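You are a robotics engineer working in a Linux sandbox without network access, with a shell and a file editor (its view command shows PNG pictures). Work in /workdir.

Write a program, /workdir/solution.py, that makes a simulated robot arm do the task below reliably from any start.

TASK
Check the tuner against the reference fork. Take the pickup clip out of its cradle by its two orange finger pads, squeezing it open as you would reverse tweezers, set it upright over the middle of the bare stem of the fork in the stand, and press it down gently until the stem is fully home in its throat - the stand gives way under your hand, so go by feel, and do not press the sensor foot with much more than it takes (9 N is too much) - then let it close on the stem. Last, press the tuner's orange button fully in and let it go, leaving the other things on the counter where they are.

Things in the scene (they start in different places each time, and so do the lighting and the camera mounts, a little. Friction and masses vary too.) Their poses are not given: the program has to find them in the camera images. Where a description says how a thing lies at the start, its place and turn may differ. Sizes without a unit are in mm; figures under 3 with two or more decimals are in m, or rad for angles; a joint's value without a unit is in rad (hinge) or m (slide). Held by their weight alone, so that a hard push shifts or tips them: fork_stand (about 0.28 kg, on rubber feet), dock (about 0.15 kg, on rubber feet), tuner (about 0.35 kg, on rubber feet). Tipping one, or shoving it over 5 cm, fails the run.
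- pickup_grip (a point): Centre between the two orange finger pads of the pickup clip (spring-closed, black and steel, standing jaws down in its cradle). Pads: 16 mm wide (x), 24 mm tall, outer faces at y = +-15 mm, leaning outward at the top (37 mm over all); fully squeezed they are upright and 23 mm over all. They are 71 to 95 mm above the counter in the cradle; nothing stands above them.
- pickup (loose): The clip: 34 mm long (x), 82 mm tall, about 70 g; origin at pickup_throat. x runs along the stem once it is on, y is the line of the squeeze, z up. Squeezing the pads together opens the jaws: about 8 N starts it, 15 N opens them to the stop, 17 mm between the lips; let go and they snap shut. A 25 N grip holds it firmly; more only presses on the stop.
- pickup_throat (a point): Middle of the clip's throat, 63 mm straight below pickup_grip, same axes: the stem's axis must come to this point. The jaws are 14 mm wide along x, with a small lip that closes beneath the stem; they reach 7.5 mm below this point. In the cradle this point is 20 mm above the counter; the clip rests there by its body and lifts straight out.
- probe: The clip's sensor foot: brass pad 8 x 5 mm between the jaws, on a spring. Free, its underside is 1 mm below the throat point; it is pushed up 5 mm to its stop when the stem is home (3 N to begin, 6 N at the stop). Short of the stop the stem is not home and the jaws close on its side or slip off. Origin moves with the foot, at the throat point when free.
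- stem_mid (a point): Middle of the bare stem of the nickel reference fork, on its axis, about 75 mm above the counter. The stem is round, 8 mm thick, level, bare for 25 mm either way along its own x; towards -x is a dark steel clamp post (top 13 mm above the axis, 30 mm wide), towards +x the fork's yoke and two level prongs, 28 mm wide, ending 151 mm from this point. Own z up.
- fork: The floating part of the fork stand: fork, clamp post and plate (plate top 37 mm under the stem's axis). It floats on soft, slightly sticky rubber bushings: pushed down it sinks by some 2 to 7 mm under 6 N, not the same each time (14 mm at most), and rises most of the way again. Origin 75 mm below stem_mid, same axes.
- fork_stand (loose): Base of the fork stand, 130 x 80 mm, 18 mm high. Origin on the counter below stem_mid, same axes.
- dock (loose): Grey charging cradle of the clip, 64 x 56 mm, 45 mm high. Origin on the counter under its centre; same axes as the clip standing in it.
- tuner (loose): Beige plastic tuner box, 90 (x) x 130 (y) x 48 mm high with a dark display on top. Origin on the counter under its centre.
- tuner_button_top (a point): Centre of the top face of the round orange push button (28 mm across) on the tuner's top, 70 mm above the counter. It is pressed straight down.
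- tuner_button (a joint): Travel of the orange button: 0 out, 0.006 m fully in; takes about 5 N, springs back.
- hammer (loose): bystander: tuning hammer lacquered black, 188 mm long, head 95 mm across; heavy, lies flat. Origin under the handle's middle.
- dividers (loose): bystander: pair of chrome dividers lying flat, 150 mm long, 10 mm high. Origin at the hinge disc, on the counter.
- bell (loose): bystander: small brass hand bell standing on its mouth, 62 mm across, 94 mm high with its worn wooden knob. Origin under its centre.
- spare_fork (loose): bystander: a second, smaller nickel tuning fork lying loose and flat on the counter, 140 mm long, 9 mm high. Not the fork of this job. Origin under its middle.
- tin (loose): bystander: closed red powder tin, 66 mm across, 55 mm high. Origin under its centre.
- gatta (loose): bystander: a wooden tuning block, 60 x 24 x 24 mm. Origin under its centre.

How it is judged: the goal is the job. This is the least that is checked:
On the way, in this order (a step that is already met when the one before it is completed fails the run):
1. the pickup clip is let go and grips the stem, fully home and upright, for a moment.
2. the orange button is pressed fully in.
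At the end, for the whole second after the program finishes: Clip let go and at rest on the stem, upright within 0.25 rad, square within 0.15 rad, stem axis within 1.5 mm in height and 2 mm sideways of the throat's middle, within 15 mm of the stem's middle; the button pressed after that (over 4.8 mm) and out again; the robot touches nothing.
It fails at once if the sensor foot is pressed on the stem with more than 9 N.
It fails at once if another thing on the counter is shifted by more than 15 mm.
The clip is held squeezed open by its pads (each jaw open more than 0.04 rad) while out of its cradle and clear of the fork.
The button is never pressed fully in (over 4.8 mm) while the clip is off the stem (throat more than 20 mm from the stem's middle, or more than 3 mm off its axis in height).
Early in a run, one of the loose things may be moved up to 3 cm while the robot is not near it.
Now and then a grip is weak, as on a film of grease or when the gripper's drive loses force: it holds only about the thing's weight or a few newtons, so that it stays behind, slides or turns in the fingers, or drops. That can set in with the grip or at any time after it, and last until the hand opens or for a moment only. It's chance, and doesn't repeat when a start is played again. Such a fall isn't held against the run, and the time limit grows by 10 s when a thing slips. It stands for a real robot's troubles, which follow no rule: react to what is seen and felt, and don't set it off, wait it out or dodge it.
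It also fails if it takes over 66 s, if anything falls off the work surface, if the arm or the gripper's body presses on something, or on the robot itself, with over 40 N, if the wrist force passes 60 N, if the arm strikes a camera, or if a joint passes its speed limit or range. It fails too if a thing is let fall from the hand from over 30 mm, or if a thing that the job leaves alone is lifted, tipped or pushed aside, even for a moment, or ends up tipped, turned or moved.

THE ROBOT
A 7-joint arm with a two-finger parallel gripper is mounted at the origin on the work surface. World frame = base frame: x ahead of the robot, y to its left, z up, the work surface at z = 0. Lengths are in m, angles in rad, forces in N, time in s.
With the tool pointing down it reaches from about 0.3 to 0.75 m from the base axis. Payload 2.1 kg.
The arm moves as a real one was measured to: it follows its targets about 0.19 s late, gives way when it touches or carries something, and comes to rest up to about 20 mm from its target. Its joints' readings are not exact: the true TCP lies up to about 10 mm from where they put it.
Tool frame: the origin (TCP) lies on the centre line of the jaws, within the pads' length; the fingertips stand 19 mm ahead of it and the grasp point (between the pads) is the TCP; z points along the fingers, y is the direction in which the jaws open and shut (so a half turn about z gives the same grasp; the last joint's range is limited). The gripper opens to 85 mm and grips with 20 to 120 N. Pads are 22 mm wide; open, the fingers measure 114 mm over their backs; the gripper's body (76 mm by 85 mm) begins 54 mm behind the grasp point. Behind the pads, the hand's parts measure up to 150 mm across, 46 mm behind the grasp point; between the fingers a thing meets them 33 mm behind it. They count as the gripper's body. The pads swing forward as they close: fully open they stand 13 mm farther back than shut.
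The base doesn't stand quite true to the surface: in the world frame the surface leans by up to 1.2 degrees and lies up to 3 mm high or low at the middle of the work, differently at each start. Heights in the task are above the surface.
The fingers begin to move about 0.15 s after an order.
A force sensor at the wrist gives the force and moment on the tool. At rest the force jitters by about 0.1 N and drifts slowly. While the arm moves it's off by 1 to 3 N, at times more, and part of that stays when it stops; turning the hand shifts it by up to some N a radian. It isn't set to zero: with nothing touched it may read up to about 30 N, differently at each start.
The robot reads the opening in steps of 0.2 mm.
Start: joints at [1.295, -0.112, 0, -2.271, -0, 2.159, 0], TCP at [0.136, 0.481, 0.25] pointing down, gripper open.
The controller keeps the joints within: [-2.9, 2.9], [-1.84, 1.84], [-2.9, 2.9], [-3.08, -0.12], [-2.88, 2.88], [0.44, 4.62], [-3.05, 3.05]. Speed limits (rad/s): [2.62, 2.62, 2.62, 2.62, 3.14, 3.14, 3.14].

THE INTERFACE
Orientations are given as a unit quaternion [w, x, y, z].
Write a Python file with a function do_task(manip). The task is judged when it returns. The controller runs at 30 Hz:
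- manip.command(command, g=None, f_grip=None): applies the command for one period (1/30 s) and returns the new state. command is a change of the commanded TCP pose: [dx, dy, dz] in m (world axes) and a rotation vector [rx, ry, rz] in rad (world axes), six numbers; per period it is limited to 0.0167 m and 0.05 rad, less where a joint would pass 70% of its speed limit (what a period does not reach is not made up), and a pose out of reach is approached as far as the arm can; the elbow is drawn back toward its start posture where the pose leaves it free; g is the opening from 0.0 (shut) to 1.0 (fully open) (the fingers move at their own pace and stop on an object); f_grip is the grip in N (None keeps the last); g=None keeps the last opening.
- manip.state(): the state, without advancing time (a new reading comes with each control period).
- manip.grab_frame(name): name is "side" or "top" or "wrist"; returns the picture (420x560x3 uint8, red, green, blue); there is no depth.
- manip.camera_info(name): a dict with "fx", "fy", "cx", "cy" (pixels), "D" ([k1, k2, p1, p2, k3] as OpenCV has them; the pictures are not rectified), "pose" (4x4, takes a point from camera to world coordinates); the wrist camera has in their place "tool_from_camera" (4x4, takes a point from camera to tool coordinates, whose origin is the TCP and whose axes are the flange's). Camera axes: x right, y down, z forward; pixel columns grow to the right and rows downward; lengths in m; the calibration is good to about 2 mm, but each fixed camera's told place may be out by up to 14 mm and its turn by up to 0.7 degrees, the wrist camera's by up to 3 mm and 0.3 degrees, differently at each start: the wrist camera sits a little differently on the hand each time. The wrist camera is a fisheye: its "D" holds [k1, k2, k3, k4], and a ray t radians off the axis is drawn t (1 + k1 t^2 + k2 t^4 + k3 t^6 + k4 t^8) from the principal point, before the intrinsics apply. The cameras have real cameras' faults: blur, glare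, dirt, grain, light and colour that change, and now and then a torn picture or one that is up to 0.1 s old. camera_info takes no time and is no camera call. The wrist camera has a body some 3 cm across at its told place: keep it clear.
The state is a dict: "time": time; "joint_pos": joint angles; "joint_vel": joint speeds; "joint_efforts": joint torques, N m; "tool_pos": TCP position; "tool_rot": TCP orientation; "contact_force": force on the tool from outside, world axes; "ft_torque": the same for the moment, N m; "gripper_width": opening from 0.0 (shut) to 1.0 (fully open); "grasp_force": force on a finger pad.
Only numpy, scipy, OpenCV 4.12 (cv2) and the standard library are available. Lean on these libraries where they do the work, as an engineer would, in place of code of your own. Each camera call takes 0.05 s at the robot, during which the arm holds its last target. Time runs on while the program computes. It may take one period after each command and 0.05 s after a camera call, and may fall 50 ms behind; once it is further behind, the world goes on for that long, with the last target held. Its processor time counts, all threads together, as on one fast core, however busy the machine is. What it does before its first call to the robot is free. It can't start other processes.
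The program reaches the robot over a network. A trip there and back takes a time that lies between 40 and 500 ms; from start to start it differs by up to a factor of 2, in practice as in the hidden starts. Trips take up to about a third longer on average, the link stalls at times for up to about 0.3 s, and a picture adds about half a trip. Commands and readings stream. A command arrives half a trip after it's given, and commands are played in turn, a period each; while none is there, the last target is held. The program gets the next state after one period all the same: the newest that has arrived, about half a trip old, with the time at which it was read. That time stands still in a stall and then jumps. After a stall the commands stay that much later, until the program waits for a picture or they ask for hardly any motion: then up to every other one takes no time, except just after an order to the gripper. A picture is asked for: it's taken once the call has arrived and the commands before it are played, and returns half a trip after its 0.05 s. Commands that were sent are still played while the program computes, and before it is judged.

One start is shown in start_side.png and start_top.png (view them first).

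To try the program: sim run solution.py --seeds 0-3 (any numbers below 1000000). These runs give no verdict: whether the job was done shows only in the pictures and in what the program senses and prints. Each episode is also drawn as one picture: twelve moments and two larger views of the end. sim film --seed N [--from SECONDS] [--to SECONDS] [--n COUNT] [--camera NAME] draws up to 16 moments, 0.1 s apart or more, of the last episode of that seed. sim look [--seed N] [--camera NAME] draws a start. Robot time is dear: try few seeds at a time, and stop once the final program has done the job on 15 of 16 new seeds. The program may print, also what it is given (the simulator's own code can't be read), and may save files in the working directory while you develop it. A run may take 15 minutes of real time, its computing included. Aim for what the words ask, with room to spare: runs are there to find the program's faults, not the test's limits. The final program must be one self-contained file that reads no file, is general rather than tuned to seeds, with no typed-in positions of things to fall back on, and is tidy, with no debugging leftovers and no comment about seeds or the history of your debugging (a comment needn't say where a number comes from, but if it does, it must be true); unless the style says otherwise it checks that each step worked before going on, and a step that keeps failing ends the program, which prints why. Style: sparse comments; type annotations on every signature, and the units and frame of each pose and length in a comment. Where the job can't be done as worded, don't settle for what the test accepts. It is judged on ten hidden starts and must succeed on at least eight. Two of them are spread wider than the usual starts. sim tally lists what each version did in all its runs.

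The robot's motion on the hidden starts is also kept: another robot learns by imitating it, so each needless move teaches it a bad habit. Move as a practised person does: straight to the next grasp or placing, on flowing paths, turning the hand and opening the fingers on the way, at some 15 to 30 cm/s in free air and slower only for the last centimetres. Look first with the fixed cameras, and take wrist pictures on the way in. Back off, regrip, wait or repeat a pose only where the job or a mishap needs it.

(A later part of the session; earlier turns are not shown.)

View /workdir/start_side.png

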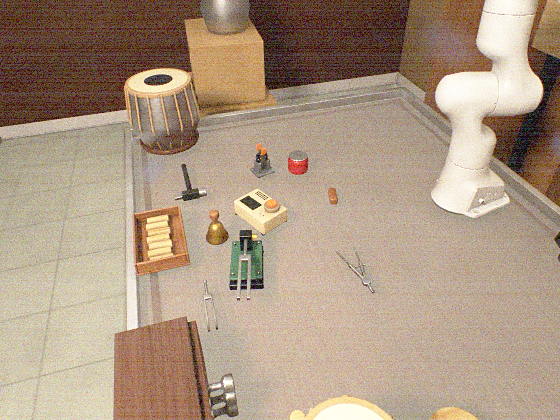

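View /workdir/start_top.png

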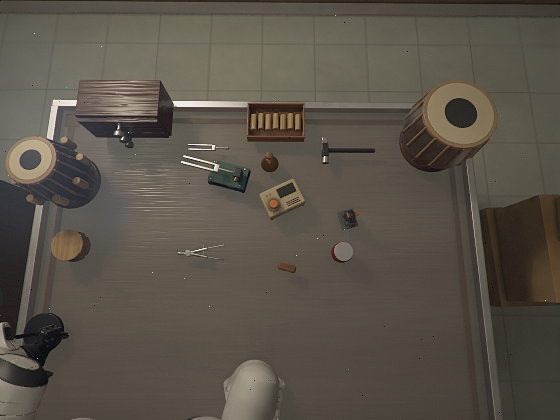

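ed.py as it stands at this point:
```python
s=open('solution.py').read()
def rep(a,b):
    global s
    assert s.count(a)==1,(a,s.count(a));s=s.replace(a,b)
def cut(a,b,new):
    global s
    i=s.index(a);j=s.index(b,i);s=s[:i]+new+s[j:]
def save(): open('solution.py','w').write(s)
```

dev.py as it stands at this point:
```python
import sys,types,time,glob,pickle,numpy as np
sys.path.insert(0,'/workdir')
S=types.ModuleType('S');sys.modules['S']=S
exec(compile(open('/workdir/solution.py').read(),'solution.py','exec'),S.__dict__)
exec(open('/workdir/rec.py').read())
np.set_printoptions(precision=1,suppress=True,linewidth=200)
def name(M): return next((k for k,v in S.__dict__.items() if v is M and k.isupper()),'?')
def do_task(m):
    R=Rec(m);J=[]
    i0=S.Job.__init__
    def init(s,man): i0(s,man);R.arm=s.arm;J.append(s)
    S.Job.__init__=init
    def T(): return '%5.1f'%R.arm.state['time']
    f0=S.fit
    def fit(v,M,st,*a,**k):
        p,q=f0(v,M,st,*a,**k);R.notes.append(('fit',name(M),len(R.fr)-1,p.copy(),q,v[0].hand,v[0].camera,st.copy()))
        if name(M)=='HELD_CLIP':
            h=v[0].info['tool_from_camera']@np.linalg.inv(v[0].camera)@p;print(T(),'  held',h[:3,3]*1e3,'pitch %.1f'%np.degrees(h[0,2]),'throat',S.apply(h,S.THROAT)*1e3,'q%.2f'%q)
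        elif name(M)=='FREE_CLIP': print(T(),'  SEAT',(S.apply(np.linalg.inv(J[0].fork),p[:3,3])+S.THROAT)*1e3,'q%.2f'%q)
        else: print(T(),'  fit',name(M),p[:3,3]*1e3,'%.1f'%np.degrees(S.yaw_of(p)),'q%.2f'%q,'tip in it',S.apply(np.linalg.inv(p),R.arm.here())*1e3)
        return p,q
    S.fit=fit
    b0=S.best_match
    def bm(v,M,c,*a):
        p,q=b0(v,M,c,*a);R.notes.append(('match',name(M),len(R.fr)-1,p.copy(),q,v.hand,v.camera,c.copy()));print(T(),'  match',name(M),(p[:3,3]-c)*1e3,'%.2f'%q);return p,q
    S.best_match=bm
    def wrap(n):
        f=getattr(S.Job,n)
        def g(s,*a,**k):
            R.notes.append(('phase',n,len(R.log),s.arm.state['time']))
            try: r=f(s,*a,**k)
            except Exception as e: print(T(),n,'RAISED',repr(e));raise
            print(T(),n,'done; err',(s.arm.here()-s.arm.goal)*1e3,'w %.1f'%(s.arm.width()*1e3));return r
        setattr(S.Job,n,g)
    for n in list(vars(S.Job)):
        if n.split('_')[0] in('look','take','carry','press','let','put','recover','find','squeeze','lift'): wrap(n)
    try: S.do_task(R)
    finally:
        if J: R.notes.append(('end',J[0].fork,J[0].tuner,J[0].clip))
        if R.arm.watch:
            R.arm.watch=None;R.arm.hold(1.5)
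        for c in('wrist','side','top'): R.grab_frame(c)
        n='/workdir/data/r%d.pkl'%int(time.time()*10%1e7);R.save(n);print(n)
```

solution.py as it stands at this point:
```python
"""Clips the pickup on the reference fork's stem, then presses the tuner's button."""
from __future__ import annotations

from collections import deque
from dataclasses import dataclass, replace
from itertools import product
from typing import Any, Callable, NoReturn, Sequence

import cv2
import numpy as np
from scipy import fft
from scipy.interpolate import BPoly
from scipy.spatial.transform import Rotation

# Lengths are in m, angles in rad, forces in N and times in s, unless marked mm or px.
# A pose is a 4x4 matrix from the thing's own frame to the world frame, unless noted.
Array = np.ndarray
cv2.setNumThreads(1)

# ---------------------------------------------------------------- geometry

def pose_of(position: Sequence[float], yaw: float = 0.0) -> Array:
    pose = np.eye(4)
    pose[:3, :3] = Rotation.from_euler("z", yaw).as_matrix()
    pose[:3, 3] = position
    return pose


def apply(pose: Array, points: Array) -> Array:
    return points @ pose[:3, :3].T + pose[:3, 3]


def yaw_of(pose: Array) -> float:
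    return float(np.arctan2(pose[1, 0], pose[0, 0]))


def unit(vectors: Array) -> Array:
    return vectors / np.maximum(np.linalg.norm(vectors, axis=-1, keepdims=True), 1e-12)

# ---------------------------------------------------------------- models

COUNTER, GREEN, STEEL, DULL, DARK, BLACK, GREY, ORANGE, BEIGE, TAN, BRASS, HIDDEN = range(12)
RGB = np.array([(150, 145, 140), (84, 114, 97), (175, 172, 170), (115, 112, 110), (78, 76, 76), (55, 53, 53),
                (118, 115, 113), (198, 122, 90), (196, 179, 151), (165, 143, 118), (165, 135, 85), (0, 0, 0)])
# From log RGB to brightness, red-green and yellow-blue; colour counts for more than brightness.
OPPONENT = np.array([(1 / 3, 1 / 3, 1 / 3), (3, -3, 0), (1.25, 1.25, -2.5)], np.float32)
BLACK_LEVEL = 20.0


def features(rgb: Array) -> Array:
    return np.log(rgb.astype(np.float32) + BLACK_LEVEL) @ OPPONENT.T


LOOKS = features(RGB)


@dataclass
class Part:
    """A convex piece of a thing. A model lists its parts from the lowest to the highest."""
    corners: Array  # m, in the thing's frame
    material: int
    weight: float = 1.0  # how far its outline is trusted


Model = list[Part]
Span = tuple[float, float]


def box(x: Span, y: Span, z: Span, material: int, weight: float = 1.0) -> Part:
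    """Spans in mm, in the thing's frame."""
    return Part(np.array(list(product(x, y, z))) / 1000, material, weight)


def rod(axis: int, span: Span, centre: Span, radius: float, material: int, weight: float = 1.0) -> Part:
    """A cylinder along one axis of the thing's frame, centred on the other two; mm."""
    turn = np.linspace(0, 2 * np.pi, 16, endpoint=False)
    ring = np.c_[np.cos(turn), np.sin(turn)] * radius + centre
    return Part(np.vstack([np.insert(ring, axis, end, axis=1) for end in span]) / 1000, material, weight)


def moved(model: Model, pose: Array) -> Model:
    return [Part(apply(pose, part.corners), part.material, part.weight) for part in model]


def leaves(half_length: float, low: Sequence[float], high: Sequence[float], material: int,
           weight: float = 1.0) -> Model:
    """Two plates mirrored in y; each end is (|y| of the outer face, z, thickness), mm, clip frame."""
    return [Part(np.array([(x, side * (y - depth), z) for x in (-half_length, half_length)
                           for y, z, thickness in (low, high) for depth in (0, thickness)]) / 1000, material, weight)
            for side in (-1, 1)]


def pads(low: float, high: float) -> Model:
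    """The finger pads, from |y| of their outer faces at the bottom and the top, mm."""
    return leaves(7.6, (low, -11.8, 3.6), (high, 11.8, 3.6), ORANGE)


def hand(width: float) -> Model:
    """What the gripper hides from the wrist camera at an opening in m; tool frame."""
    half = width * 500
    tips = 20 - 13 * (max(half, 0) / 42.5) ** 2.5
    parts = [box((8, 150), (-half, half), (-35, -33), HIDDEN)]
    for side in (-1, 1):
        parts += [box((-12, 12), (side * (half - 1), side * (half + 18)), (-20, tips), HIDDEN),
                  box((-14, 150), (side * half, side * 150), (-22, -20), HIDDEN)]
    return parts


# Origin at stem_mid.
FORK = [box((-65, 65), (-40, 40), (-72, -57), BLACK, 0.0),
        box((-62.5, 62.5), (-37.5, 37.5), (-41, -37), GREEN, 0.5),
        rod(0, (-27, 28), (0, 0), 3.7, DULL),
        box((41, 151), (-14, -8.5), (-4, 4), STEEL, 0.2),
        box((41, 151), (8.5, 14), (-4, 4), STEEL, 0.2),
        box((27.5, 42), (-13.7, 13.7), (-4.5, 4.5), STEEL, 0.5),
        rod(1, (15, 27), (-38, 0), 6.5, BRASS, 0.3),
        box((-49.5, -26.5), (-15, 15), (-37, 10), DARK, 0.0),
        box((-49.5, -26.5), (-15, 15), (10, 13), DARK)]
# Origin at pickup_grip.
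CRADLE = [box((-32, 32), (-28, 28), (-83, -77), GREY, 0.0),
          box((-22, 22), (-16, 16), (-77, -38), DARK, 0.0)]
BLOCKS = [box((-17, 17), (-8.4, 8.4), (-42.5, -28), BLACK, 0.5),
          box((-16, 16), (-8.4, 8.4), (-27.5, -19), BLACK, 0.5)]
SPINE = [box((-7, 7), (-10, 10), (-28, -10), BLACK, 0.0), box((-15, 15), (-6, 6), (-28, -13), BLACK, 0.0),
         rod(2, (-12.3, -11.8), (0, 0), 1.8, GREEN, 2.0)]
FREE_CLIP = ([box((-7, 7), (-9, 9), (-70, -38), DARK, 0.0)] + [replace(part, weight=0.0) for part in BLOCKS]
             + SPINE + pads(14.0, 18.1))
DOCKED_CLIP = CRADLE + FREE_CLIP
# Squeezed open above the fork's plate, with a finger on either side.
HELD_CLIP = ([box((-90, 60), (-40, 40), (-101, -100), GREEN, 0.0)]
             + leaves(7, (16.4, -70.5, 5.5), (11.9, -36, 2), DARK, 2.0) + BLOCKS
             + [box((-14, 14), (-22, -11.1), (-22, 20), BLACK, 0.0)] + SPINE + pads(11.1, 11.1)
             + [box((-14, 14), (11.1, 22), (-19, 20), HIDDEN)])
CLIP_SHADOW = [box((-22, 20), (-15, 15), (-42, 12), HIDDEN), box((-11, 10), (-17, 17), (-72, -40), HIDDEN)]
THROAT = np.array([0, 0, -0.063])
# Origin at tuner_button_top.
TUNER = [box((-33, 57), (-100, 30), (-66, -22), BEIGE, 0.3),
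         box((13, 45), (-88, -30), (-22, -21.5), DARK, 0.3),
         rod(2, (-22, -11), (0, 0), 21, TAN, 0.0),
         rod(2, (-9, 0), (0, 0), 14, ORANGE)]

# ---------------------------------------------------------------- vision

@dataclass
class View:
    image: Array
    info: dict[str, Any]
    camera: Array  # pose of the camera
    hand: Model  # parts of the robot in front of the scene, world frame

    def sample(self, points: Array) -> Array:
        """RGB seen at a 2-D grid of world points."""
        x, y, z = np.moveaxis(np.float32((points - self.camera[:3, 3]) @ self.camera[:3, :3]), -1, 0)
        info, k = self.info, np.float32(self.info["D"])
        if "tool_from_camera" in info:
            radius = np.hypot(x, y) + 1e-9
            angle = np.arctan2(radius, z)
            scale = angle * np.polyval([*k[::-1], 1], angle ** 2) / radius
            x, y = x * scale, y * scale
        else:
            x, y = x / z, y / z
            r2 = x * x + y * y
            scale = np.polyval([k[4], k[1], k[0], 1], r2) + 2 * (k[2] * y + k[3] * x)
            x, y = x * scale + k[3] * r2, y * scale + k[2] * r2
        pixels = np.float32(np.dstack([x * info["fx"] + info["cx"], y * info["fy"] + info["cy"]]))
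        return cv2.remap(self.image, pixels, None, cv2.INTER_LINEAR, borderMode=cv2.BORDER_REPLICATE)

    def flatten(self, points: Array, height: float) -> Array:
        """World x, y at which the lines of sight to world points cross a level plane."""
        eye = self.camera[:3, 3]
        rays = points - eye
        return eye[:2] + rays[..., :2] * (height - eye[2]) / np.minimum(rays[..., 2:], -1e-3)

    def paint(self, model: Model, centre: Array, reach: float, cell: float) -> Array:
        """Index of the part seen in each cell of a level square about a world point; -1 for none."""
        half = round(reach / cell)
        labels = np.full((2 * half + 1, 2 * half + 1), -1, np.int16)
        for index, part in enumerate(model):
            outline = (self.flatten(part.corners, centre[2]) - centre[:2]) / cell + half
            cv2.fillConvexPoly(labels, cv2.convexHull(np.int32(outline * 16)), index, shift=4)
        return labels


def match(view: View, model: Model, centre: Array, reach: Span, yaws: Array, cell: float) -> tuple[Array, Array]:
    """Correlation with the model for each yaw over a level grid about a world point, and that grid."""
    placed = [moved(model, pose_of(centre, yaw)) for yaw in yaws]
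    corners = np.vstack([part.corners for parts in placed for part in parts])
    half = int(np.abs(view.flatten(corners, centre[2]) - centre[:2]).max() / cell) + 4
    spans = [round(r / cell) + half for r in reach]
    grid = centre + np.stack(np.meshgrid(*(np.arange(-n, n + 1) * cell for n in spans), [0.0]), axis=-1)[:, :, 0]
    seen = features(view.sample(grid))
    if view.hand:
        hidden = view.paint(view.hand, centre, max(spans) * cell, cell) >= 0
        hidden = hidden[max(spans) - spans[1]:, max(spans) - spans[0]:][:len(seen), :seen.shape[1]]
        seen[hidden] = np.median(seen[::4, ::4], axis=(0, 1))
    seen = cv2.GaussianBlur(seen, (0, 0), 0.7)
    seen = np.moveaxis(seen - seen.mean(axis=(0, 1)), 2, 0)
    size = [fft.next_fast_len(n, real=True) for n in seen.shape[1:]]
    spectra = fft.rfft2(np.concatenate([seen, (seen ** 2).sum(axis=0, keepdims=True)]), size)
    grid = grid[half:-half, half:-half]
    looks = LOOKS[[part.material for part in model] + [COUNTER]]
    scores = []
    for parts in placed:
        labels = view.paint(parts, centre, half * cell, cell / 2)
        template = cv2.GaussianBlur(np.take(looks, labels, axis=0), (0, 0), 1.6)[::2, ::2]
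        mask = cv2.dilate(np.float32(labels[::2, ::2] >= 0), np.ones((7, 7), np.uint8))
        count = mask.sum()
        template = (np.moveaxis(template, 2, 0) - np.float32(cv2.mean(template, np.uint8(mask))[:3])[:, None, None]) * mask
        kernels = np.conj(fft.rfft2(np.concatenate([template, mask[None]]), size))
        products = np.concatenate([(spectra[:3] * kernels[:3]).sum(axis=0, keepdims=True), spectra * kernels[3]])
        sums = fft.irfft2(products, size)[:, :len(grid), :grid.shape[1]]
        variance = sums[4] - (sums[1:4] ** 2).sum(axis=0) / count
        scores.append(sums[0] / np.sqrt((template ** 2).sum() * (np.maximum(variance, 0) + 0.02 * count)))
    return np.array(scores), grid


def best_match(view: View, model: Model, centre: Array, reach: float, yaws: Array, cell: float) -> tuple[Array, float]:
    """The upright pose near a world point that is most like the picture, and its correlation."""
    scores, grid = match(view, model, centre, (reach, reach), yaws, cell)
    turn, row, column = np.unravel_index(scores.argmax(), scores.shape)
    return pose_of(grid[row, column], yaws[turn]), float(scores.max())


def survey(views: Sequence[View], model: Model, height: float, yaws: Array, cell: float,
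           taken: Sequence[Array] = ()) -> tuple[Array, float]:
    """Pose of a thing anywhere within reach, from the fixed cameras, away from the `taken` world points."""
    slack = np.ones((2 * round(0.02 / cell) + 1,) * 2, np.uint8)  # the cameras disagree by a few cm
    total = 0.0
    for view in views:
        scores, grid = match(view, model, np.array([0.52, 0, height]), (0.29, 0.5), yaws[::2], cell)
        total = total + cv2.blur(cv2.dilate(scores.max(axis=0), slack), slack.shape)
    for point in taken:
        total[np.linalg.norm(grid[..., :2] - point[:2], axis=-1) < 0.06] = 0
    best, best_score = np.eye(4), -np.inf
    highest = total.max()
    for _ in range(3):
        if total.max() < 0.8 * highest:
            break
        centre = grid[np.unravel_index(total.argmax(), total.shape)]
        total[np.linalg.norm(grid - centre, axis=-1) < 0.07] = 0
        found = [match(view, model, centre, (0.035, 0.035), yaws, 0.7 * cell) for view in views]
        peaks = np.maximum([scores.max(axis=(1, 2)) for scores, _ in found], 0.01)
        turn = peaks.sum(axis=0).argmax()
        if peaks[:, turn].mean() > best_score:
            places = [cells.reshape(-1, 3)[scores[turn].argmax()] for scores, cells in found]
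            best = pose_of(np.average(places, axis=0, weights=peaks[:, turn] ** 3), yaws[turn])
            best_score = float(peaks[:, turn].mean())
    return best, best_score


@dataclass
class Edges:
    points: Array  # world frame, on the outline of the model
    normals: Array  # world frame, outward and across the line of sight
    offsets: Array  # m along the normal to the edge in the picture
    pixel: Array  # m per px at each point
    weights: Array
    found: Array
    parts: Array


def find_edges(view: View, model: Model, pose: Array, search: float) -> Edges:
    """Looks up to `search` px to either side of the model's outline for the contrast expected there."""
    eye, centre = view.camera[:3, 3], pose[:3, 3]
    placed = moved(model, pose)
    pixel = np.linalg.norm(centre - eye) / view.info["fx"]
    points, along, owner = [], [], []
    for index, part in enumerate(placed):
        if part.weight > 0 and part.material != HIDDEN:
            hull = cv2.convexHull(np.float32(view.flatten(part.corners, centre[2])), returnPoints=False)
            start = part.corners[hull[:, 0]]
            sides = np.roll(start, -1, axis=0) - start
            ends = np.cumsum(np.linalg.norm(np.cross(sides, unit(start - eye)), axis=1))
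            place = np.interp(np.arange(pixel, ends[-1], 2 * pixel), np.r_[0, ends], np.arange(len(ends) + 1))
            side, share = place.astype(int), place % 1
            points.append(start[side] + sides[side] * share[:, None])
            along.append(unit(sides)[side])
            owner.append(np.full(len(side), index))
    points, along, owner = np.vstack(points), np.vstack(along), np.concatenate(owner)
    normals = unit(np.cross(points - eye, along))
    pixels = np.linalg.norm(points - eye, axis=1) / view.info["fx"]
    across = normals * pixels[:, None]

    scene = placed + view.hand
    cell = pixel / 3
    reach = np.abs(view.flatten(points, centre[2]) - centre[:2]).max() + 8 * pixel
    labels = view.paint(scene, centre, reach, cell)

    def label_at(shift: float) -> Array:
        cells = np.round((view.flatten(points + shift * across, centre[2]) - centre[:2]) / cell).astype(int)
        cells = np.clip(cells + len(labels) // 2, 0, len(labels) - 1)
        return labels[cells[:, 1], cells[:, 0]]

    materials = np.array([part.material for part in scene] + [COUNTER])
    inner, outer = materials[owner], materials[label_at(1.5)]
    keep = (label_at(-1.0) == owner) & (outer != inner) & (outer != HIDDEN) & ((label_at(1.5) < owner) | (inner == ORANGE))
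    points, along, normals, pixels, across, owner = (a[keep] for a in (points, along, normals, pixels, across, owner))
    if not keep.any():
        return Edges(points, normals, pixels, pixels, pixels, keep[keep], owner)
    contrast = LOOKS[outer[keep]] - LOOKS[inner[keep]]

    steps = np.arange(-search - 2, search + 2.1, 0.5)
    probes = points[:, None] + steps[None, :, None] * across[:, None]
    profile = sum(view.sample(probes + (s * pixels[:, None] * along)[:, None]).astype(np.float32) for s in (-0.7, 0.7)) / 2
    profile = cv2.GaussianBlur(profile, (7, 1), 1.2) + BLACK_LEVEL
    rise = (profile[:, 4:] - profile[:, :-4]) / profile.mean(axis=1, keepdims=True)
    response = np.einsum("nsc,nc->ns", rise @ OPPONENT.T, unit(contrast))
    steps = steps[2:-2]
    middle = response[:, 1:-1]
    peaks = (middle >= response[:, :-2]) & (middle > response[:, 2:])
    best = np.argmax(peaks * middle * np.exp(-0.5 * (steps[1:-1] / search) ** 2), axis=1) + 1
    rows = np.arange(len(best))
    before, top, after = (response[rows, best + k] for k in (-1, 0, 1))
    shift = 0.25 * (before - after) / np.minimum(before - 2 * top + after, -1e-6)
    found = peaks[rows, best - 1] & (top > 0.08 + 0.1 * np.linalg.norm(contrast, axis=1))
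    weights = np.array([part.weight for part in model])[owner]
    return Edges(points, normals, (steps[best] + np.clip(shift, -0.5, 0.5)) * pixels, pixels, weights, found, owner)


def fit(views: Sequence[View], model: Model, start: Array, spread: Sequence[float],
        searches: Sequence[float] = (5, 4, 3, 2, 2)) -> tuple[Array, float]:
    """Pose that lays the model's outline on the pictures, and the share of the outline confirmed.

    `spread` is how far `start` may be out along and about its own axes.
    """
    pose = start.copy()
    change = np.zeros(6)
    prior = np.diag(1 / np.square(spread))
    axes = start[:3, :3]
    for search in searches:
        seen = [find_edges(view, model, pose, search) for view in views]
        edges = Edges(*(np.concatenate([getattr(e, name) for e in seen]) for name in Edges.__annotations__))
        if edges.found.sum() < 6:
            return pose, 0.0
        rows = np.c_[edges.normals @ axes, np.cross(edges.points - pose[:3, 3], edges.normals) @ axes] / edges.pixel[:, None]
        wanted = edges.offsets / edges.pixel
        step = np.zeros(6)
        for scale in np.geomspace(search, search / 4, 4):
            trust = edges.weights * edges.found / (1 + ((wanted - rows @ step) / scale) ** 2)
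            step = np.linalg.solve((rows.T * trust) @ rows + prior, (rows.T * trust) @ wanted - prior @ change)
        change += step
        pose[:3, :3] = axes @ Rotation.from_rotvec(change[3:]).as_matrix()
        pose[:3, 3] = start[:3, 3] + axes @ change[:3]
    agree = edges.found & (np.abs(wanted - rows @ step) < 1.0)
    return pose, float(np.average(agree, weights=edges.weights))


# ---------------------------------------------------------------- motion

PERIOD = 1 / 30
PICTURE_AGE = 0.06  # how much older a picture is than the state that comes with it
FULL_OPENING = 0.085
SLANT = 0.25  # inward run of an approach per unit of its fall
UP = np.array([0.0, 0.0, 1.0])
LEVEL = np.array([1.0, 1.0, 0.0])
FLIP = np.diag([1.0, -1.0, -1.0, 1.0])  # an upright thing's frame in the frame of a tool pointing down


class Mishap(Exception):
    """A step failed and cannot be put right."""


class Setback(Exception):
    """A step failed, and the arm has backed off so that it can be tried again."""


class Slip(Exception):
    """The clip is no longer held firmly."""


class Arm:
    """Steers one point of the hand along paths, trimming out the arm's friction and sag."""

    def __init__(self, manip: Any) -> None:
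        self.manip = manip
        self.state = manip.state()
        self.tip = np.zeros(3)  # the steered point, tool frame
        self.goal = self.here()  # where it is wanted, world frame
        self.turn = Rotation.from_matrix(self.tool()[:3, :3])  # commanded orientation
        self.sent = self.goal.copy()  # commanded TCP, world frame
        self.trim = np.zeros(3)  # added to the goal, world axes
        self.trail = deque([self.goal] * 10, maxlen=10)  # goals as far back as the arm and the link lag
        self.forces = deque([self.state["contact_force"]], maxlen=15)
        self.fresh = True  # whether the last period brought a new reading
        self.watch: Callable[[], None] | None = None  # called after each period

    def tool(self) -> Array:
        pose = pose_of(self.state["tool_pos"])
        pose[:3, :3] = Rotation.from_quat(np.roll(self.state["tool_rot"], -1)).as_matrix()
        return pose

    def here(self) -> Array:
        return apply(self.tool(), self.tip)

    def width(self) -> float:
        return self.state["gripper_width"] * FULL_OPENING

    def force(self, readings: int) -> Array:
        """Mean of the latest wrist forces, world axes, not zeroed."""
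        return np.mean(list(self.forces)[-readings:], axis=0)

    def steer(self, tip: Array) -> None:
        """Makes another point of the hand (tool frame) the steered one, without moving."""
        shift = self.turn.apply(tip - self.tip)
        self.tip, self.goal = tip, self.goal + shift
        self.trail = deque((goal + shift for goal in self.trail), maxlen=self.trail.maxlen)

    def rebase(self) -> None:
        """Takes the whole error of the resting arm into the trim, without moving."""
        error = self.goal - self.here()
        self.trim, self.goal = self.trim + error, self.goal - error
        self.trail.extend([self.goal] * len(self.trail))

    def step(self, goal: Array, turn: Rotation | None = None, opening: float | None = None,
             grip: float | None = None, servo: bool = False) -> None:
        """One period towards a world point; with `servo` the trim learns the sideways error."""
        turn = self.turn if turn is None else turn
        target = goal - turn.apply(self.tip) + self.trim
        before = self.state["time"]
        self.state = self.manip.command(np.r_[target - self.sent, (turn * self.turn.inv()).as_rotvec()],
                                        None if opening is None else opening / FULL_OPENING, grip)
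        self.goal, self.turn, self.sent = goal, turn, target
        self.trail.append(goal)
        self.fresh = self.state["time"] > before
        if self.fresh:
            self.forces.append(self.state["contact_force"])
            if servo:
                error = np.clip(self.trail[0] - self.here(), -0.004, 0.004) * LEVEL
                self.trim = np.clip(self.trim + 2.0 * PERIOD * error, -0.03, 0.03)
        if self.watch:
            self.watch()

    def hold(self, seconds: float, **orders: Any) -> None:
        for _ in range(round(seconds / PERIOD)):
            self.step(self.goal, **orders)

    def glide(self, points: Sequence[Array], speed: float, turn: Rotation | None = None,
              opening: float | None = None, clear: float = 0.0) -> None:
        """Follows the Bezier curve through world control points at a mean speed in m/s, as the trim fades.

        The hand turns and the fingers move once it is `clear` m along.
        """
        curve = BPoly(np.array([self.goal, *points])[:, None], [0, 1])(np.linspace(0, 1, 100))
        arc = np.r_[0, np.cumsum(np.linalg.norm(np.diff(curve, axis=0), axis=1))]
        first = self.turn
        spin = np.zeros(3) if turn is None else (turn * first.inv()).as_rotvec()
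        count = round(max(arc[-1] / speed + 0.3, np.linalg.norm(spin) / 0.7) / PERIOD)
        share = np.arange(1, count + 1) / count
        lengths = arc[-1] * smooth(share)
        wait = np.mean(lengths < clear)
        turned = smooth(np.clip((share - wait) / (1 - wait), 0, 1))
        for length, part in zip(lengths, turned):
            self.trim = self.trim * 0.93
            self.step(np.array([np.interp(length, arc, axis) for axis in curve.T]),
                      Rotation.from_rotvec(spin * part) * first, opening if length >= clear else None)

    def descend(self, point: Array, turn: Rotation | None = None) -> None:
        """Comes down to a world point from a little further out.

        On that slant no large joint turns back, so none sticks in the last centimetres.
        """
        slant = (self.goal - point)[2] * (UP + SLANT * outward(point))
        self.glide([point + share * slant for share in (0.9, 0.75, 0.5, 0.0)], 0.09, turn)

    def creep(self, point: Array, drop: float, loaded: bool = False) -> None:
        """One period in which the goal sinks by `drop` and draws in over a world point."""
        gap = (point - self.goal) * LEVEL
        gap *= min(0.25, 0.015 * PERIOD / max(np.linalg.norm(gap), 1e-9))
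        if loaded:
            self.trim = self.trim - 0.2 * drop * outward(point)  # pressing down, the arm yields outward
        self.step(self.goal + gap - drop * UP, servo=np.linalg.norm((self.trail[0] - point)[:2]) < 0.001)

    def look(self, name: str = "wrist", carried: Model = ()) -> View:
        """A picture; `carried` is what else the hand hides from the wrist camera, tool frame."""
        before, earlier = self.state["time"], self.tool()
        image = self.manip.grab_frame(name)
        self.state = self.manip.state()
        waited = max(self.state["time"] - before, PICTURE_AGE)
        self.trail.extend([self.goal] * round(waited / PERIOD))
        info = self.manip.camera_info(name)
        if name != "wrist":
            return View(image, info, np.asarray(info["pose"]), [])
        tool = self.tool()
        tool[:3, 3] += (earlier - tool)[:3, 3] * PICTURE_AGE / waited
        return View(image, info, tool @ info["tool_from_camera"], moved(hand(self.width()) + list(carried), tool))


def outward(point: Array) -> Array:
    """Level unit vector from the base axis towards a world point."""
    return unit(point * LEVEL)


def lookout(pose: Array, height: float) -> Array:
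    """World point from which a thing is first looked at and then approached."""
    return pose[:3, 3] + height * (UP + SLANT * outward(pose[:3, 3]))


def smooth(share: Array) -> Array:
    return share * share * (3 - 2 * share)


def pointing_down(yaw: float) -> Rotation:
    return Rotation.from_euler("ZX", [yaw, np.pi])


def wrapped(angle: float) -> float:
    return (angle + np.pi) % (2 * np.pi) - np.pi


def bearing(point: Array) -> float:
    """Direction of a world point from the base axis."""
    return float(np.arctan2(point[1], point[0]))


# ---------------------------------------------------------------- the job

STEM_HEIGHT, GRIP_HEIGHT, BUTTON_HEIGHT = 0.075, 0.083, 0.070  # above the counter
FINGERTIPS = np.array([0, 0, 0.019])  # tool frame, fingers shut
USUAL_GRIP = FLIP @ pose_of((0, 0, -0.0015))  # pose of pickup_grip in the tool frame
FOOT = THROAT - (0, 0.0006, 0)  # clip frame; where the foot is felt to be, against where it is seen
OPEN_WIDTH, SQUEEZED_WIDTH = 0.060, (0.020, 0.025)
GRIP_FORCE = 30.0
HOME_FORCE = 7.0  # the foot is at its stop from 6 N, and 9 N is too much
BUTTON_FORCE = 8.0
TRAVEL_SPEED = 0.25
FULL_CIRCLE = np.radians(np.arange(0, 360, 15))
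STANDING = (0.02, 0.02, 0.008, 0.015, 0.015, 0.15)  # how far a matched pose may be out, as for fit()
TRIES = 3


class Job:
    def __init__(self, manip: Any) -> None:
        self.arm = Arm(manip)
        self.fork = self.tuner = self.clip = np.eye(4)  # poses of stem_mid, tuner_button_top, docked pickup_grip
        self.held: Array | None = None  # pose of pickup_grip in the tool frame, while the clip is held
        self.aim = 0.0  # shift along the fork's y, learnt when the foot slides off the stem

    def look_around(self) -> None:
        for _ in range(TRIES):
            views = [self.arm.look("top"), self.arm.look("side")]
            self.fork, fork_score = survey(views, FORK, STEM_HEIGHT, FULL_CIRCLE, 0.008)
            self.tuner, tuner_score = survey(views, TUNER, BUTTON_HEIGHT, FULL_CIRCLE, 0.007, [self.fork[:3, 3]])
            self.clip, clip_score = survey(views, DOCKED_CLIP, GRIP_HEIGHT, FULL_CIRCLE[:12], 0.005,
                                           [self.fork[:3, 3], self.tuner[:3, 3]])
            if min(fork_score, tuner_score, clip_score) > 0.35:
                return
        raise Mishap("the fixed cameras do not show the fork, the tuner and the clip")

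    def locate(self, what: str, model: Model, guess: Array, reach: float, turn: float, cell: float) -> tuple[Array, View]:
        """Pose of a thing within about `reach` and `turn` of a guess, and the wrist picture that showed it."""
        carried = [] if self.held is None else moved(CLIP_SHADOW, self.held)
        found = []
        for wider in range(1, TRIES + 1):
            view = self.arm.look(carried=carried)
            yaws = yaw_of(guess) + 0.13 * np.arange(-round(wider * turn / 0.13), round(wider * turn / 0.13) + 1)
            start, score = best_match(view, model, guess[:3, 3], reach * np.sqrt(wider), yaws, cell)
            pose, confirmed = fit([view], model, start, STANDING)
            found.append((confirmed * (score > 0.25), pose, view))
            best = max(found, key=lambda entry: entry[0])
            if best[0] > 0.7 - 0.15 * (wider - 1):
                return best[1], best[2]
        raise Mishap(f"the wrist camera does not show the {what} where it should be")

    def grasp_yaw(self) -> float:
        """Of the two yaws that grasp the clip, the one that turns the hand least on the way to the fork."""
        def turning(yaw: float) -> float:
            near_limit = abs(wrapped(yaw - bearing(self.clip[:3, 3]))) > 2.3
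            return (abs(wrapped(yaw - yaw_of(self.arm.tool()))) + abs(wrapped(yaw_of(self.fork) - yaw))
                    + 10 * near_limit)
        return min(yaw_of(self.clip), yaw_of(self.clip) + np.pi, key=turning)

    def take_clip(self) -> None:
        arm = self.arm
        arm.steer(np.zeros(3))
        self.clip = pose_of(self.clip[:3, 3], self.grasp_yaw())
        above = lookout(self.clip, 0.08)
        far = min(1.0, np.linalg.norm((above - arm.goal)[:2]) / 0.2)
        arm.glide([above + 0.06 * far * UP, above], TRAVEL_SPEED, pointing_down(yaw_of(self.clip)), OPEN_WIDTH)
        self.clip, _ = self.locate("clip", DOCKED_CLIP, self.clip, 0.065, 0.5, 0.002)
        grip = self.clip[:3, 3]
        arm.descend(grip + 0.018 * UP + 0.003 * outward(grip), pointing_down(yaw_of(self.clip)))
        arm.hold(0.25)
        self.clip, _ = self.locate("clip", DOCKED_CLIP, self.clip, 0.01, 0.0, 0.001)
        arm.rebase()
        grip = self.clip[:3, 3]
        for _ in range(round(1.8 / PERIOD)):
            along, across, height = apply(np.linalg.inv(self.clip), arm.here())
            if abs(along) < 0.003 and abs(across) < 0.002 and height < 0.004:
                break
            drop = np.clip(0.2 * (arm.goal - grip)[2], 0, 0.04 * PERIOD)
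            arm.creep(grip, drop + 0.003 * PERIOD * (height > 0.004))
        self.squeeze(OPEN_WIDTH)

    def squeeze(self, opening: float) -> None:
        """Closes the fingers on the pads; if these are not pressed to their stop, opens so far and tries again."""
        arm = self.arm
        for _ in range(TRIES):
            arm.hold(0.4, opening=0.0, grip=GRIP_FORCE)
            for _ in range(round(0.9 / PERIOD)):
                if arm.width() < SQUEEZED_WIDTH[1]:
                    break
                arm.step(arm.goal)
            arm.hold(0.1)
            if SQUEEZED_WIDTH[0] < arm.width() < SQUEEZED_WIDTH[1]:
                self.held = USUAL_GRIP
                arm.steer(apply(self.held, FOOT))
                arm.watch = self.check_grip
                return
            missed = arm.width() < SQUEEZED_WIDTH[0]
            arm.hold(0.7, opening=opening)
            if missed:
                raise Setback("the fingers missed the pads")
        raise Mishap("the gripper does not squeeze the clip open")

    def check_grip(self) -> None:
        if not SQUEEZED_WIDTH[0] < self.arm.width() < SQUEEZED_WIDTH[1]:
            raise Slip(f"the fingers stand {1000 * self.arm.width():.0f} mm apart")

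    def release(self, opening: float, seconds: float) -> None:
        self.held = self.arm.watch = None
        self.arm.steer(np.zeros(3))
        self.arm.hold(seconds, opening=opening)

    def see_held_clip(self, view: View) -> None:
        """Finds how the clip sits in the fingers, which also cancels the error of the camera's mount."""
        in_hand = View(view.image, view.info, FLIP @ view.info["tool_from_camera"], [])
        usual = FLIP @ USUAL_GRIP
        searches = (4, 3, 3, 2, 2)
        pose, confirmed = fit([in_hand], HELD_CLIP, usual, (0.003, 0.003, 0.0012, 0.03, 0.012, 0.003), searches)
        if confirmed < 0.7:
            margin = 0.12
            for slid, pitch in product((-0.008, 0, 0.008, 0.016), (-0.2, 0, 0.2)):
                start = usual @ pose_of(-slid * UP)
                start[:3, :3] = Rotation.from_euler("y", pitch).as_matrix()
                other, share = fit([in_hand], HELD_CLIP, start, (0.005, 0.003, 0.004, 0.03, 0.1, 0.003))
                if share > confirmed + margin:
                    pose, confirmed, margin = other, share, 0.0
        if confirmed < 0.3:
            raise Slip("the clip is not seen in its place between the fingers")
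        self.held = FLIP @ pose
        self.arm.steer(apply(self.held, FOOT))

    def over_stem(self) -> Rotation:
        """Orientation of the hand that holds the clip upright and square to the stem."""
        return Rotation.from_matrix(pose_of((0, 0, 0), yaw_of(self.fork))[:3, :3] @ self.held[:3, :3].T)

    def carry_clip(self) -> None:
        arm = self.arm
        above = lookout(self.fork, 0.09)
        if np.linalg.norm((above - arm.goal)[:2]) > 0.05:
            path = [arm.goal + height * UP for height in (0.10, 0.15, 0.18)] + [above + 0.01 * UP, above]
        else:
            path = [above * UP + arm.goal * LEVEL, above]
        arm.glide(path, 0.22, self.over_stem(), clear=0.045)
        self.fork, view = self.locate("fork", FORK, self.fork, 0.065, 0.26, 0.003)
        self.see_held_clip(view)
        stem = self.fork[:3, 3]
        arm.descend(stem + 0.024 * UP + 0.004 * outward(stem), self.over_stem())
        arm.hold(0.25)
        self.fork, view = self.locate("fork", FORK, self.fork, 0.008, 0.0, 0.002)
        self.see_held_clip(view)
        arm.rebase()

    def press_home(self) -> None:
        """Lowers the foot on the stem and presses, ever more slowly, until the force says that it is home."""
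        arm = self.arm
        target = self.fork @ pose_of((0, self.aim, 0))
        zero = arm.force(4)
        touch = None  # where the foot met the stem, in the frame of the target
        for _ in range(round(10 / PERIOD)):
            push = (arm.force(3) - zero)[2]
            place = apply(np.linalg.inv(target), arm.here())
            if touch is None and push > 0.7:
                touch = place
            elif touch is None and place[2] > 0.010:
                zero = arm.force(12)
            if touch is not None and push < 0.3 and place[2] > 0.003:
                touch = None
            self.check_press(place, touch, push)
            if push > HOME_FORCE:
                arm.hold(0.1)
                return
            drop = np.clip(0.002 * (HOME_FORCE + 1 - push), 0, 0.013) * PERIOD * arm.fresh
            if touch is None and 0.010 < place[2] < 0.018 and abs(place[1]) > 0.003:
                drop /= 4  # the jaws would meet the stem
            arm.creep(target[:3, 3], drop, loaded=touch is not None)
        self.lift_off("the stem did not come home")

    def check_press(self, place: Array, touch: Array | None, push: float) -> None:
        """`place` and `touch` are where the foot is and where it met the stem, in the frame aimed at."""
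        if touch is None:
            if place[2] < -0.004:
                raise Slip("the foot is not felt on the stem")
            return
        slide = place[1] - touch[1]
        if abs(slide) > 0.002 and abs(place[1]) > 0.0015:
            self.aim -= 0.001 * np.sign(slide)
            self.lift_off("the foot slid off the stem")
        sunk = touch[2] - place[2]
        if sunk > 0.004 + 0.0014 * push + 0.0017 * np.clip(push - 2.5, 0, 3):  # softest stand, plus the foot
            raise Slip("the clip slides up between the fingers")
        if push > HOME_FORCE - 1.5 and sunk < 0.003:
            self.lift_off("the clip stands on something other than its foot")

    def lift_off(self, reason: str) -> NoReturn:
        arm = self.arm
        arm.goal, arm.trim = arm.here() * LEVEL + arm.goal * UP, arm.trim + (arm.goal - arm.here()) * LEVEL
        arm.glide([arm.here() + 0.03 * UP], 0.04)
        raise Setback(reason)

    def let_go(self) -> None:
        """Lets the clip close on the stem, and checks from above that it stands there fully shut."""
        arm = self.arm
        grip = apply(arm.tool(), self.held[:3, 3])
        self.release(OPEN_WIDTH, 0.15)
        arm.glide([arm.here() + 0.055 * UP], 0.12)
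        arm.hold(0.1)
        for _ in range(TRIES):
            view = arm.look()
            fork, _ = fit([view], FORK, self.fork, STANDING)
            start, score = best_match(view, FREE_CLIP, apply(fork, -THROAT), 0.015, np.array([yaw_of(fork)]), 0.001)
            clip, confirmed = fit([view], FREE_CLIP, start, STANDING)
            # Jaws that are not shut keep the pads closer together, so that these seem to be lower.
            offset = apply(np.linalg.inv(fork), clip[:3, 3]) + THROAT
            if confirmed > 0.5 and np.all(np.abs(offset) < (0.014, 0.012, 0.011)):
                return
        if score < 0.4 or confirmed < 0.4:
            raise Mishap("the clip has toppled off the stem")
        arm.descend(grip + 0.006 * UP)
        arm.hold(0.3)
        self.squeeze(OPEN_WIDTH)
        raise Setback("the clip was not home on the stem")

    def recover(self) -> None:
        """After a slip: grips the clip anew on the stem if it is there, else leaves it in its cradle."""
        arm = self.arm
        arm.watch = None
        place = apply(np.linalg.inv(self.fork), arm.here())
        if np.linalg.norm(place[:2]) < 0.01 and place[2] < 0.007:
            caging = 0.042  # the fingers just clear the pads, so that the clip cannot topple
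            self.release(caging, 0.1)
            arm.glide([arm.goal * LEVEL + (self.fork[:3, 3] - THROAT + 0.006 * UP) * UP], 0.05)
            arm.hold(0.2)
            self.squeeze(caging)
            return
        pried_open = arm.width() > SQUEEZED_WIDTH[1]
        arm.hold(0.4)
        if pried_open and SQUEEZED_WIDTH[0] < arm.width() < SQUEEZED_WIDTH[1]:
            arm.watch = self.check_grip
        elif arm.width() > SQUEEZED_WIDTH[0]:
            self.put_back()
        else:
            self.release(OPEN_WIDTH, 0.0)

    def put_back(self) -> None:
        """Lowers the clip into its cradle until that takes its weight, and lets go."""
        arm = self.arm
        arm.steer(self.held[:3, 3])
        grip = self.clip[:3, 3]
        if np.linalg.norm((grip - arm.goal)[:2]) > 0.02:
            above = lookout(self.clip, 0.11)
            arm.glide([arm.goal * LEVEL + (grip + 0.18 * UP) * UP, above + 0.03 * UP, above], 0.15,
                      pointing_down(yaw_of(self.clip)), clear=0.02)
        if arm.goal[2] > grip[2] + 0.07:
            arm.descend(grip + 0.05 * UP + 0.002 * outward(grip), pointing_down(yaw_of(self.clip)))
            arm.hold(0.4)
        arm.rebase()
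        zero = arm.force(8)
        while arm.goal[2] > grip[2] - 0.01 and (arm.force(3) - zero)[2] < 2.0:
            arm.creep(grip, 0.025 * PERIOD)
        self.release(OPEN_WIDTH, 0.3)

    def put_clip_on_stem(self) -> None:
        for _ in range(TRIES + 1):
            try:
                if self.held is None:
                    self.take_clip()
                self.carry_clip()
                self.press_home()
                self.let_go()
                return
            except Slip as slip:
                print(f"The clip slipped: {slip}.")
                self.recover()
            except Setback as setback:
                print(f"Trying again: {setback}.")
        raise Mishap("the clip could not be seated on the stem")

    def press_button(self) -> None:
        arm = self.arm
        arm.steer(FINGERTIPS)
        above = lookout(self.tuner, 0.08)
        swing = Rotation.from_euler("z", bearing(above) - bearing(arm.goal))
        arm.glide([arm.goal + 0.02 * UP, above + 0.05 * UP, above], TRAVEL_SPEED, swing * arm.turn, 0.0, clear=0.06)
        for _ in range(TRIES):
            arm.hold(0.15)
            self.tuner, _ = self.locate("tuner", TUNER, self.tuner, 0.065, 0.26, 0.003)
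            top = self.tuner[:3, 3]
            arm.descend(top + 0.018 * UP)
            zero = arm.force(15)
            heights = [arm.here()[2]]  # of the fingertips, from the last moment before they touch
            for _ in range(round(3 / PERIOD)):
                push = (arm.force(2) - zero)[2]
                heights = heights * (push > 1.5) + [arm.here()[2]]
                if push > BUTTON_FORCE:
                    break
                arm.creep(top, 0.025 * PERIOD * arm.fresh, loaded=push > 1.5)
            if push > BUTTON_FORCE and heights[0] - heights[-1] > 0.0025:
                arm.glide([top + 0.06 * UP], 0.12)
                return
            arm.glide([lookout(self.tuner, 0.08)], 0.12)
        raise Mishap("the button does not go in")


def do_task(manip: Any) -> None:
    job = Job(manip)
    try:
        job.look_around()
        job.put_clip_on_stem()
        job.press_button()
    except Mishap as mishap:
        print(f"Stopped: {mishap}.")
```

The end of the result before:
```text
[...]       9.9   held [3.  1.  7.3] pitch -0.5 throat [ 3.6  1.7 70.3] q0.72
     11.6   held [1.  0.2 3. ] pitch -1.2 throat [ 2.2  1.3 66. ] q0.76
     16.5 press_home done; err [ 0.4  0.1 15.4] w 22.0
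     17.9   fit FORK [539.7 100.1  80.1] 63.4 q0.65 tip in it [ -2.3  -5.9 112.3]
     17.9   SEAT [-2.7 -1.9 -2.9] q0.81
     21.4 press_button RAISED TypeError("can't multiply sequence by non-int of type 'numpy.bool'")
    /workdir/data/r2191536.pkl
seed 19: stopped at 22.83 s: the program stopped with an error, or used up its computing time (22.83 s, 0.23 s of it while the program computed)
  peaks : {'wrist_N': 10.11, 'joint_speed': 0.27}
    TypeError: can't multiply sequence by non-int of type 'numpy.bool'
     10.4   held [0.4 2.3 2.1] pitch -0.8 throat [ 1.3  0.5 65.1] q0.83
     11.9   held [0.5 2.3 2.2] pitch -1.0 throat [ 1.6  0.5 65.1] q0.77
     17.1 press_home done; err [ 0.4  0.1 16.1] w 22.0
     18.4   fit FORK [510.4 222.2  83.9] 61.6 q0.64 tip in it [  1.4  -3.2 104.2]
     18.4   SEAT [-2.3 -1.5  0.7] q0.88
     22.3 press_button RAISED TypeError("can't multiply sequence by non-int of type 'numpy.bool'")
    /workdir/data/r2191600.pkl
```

```bash
cd /workdir; python3 - <<'E'
from ed import *
rep('''                heights = heights * (push > 1.5) + [arm.here()[2]]
''','''                if push < 1.5:
                    touch = arm.here()[2]
''')
rep('''            heights = [arm.here()[2]]  # of the fingertips, from the last moment before they touch
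''','''            touch = arm.here()[2]  # height of the fingertips when they meet the button
''')
rep("heights[0] - heights[-1] > 0.0025","touch - arm.here()[2] > 0.0025")
rep("        if confirmed < 0.7:\n            margin","        if confirmed < 0.62:\n            margin")
save()
E
cat > mk.py <<'E'
import sys
F={
'slow':'''    sq=S.Job.squeeze
    def sq2(s,o):
        for w in np.linspace(.045,.02,50): s.arm.step(s.arm.goal,opening=w,grip=30)
        sq(s,o)
    S.Job.squeeze=sq2;S.Job.press_button=lambda s:None
''',
'drive':'''    c0=R.command;st=dict(on=False,done=False)
    def cmd(c,g=None,f=None):
        if J and J[0].held is not None and not st['done'] and not st['on'] and np.linalg.norm((R.arm.goal-J[0].clip[:3,3])[:2])>.15: st['on']=True
        if st['on']:
            if g is not None and g>.45: st.update(on=False,done=True)
            else: g=.39
        return c0(c,g,f)
    R.command=cmd
''',
'slide':'''    cp=S.Job.check_press;st=[0]
    def cp2(s,p,t,push):
        if push>LEVEL_N and not st[0]: st[0]=1;raise S.Slip('injected')
        cp(s,p,t,push)
    LEVEL_N=2.5;S.Job.check_press=cp2
''',
'early':'''    ph=S.Job.press_home;st=[0]
    def ph2(s):
        S.HOME_FORCE=7.0 if st[0] else 3.6;st[0]=1;ph(s)
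    S.Job.press_home=ph2
    src=open('/workdir/solution.py').read()
    S.Job.check_press=lambda *a:None
''',
'off':'''    ph=S.Job.press_home;st=[0]
    def ph2(s):
        if not st[0]: s.aim=-.0032
        st[0]=1
        try: ph(s)
        finally: s.aim=0
    S.Job.press_home=ph2
''',
'high':'''    sq=S.Job.squeeze;st=[0]
    def sq2(s,o):
        if not st[0]: s.arm.glide([s.arm.goal+.02*S.UP],.05);s.arm.hold(.4)
        st[0]=1;sq(s,o)
    S.Job.squeeze=sq2
''',
'left':'''    c0=R.command;st=dict(n=0)
    def cmd(c,g=None,f=None):
        if J and J[0].held is not None and st['n']<22:
            st['n']+=1;g=.55 if st['n']<22 else 0.
            if st['n']<22: R.arm.watch=None
            else: R.arm.watch=J[0].check_grip
        return c0(c,g,f)
    R.command=cmd
'''}
d=open('dev.py').read()
for k,v in F.items(): open(f'f_{k}.py','w').write(d.replace("    try: S.do_task(R)",v+"    try: S.do_task(R)"))
E
python3 mk.py
cat > gf.sh <<'E'
echo "=== $1"; sim run f_$1.py --seeds $2 > of_$1.txt; grep -vE "match|drawn|fit (FORK|TUNER|DOCK)|^[0-9]+ run" of_$1.txt | sed 's/(forces smoothed.*limit)//' | awk '/held/{if($1==p){next};p=$1}{print}' | cut -c1-150
E
bash gf.sh slow 19; bash gf.sh drive 5;bash gf.sh slide 7;bash gf.sh early 8;bash gf.sh off 9;bash gf.sh high 11; bash gf.sh left 17
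```

```text
=== slow
seed 19: ran (22.09 s, 0.36 s of it while the program computed)
  peaks : {'wrist_N': 7.87, 'joint_speed': 0.27}
  printed:
      0.3 look_around done; err [-0. -0. -0.] w 85.1
      8.9 squeeze done; err [1.6 1.2 3. ] w 22.2
      8.9 take_clip done; err [1.6 1.2 3. ] w 22.2
     12.1   held [0.5 2.6 1.5] pitch -0.2 throat [ 0.7  1.7 64.5] q0.81
     13.6   held [0.4 2.6 1.5] pitch -1.0 throat [ 1.5  1.6 64.5] q0.89
     13.6 carry_clip done; err [0. 0. 0.] w 22.2
     18.9 press_home done; err [ 0.6  0.2 16.3] w 22.2
     20.2   SEAT [-3.5 -0.1 -1.6] q0.80
     20.2 let_go done; err [ 3.   0.3 -6.6] w 59.9
     20.2 put_clip_on_stem done; err [ 3.   0.3 -6.6] w 59.9
    /workdir/data/r2192360.pkl
=== drive
seed 5: ran (39.09 s, 0.26 s of it while the program computed)
  peaks : {'wrist_N': 13.68, 'joint_speed': 0.25}
  printed:
      0.3 look_around done; err [ 0.  0. -0.] w 85.1
      7.3 squeeze done; err [ 0.5 -0.2  4.1] w 21.9
      7.3 take_clip done; err [ 0.5 -0.2  4.1] w 21.9
      9.0 carry_clip RAISED Slip('the fingers stand 27 mm apart')
    The clip slipped: the fingers stand 27 mm apart.
     15.3 put_back done; err [ 0.9 -0.1  9.5] w 33.2
     15.3 recover done; err [ 0.9 -0.1  9.5] w 33.2
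     19.2 squeeze done; err [0.8 0.1 4.1] w 21.9
     19.2 take_clip done; err [0.8 0.1 4.1] w 21.9
     21.7   held [ 0.3 -0.2  2.3] pitch -0.9 throat [ 1.3 -0.3 65.3] q0.90
     23.3   held [ 0.5 -0.1  2.8] pitch -1.0 throat [ 1.6 -0.2 65.8] q0.87
     23.3 carry_clip done; err [0. 0. 0.] w 21.9
     29.7 press_home done; err [-0.8  0.1 19.4] w 21.9
     31.1   SEAT [-2.3 -0.4  1.6] q0.96
     31.1 let_go done; err [ 3.5  0.1 -5.5] w 59.9
     31.1 put_clip_on_stem done; err [ 3.5  0.1 -5.5] w 59.9
     36.8 press_button done; err [  2.8  -0.2 -43.3] w 0.0
    /workdir/data/r2193047.pkl
=== slide
seed 7: ran (30.59 s, 0.26 s of it while the program computed)
  peaks : {'wrist_N': 14.65, 'joint_speed': 0.28}
  printed:
      0.3 look_around done; err [0. 0. 0.] w 85.1
      7.4 squeeze done; err [ 0.3 -0.4  4.5] w 21.9
      7.4 take_clip done; err [ 0.3 -0.4  4.5] w 21.9
      9.9   held [0.8 1.2 2.7] pitch -0.8 throat [ 1.7  0.4 65.7] q0.82
     11.7   held [0.9 1.3 2.7] pitch -1.1 throat [ 2.   0.4 65.7] q0.90
     11.7 carry_clip done; err [0. 0. 0.] w 21.9
     13.6 press_home RAISED Slip('injected')
    The clip slipped: injected.
     14.9 squeeze done; err [-0.3  0.3 -1.7] w 21.9
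     14.9 recover done; err [-0.3  0.3 -1.7] w 21.9
     15.9   held [1.6 1.8 1.1] pitch -0.5 throat [ 2.2  1.7 64.1] q0.77
     17.4   held [1.2 1.7 0.7] pitch -0.9 throat [ 2.2  1.3 63.7] q0.82
     17.4 carry_clip done; err [0. 0. 0.] w 21.9
     22.5 press_home done; err [ 0.3  0.3 16.1] w 21.9
     23.9   SEAT [-2.2 -1.8 -0.4] q0.85
     23.9 let_go done; err [ 2.9 -0.6 -6. ] w 59.9
     23.9 put_clip_on_stem done; err [ 2.9 -0.6 -6. ] w 59.9
     28.6 press_button done; err [  3.1  -0.1 -29.9] w 0.0
    /workdir/data/r2193726.pkl
=== early
seed 8: ran (26.37 s, 0.43 s of it while the program computed)
  peaks : {'wrist_N': 14.81, 'joint_speed': 0.26}
  printed:
      0.4 look_around done; err [ 0. -0.  0.] w 85.1
      7.6 squeeze done; err [ 0.7 -0.   4. ] w 21.9
      7.6 take_clip done; err [ 0.7 -0.   4. ] w 21.9
     10.8   held [0.8 1.5 2.7] pitch -0.8 throat [ 1.6  0.7 65.6] q0.95
     12.7   held [0.7 1.5 2.4] pitch -0.9 throat [ 1.7  0.7 65.4] q0.95
     12.7 carry_clip done; err [0. 0. 0.] w 21.9
     16.8 press_home done; err [ 0.7 -0.   8.5] w 21.9
     18.2   SEAT [  2.4  -3.1 -13. ] q0.86
     18.2 let_go done; err [ 2.8  0.6 -6.9] w 59.9
     18.2 put_clip_on_stem done; err [ 2.8  0.6 -6.9] w 59.9
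     24.4 press_button done; err [  4.5   0.  -31.7] w 0.0
    /workdir/data/r2194344.pkl
=== off
seed 9: ran (31.36 s, 0.19 s of it while the program computed)
  peaks : {'wrist_N': 12.67, 'joint_speed': 0.26}
  printed:
      0.3 look_around done; err [ 0. -0. -0.] w 85.1
      7.0 squeeze done; err [ 0.7 -0.3  4.2] w 22.0
      7.0 take_clip done; err [ 0.7 -0.3  4.2] w 22.0
      9.7   held [ 0.4 -0.7  1.9] pitch 0.0 throat [ 0.4  0.7 64.9] q0.73
     11.1   held [ 0.6 -0.6  2.1] pitch 0.0 throat [ 0.6  1.1 65.1] q0.68
     11.1 carry_clip done; err [0. 0. 0.] w 22.0
     14.8 lift_off RAISED Setback('the foot slid off the stem')
     14.8 press_home RAISED Setback('the foot slid off the stem')
    Trying again: the foot slid off the stem.
     15.5   held [ 0.6 -0.6  2. ] pitch 0.1 throat [ 0.4  0.3 65. ] q0.83
     17.0   held [ 0.7 -0.5  2.3] pitch -0.2 throat [ 0.9  0.8 65.3] q0.78
     17.0 carry_clip done; err [0. 0. 0.] w 22.0
     22.5 press_home done; err [ 0.1  0.3 16.3] w 22.0
     23.9   SEAT [-2.5  0.9 -5.8] q0.94
     23.9 let_go done; err [ 2.7 -0.8 -6.2] w 59.9
     23.9 put_clip_on_stem done; err [ 2.7 -0.8 -6.2] w 59.9
     29.6 press_button done; err [  4.6   0.1 -26.6] w 0.0
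    /workdir/data/r2195083.pkl
=== high
seed 11: ran (25.74 s, 0.4 s of it while the program computed)
  peaks : {'wrist_N': 10.22, 'joint_speed': 0.45}
  printed:
      0.4 look_around done; err [-0.  0.  0.] w 85.1
      7.5 squeeze done; err [ 6.9  1.6 -3.1] w 21.9
      7.5 take_clip done; err [ 6.9  1.6 -3.1] w 21.9
      9.5   held [-4.3 -1.5  3. ] pitch -0.1 throat [-4.3  2.8 65.9] q0.26
     11.3   held [-7.3 -1.8  3.6] pitch 0.1 throat [-7.4  3.  66.4] q0.38
     11.3 carry_clip done; err [0. 0. 0.] w 21.9
     16.9 press_home done; err [ 0.1  0.2 15.8] w 21.9
     18.2   SEAT [-3.8 -0.5  0.3] q0.93
     18.2 let_go done; err [ 2.9  1.  -5.9] w 59.9
     18.2 put_clip_on_stem done; err [ 2.9  1.  -5.9] w 59.9
     23.7 press_button done; err [  5.2  -0.1 -32.2] w 0.0
    /workdir/data/r2195755.pkl
=== left
seed 17: ran (14.7 s, 0.16 s of it while the program computed)
  peaks : {'wrist_N': 9.15, 'joint_speed': 0.23}
  printed:
      0.3 look_around done; err [ 0. -0. -0.] w 85.1
      6.8 squeeze done; err [1.7 0.9 4.1] w 22.0
      6.8 take_clip done; err [1.7 0.9 4.1] w 22.0
      7.6 carry_clip RAISED Slip('the fingers stand 47 mm apart')
    The clip slipped: the fingers stand 47 mm apart.
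     11.7 put_back done; err [ 0.9 -0.7 12.9] w -0.0
     11.7 recover done; err [ 0.9 -0.7 12.9] w -0.0
     12.9 take_clip RAISED Mishap('the wrist camera does not show the clip where it should be')
     12.9 put_clip_on_stem RAISED Mishap('the wrist camera does not show the clip where it should be')
    Stopped: the wrist camera does not show the clip where it should be.
    /workdir/data/r2196160.pkl
```

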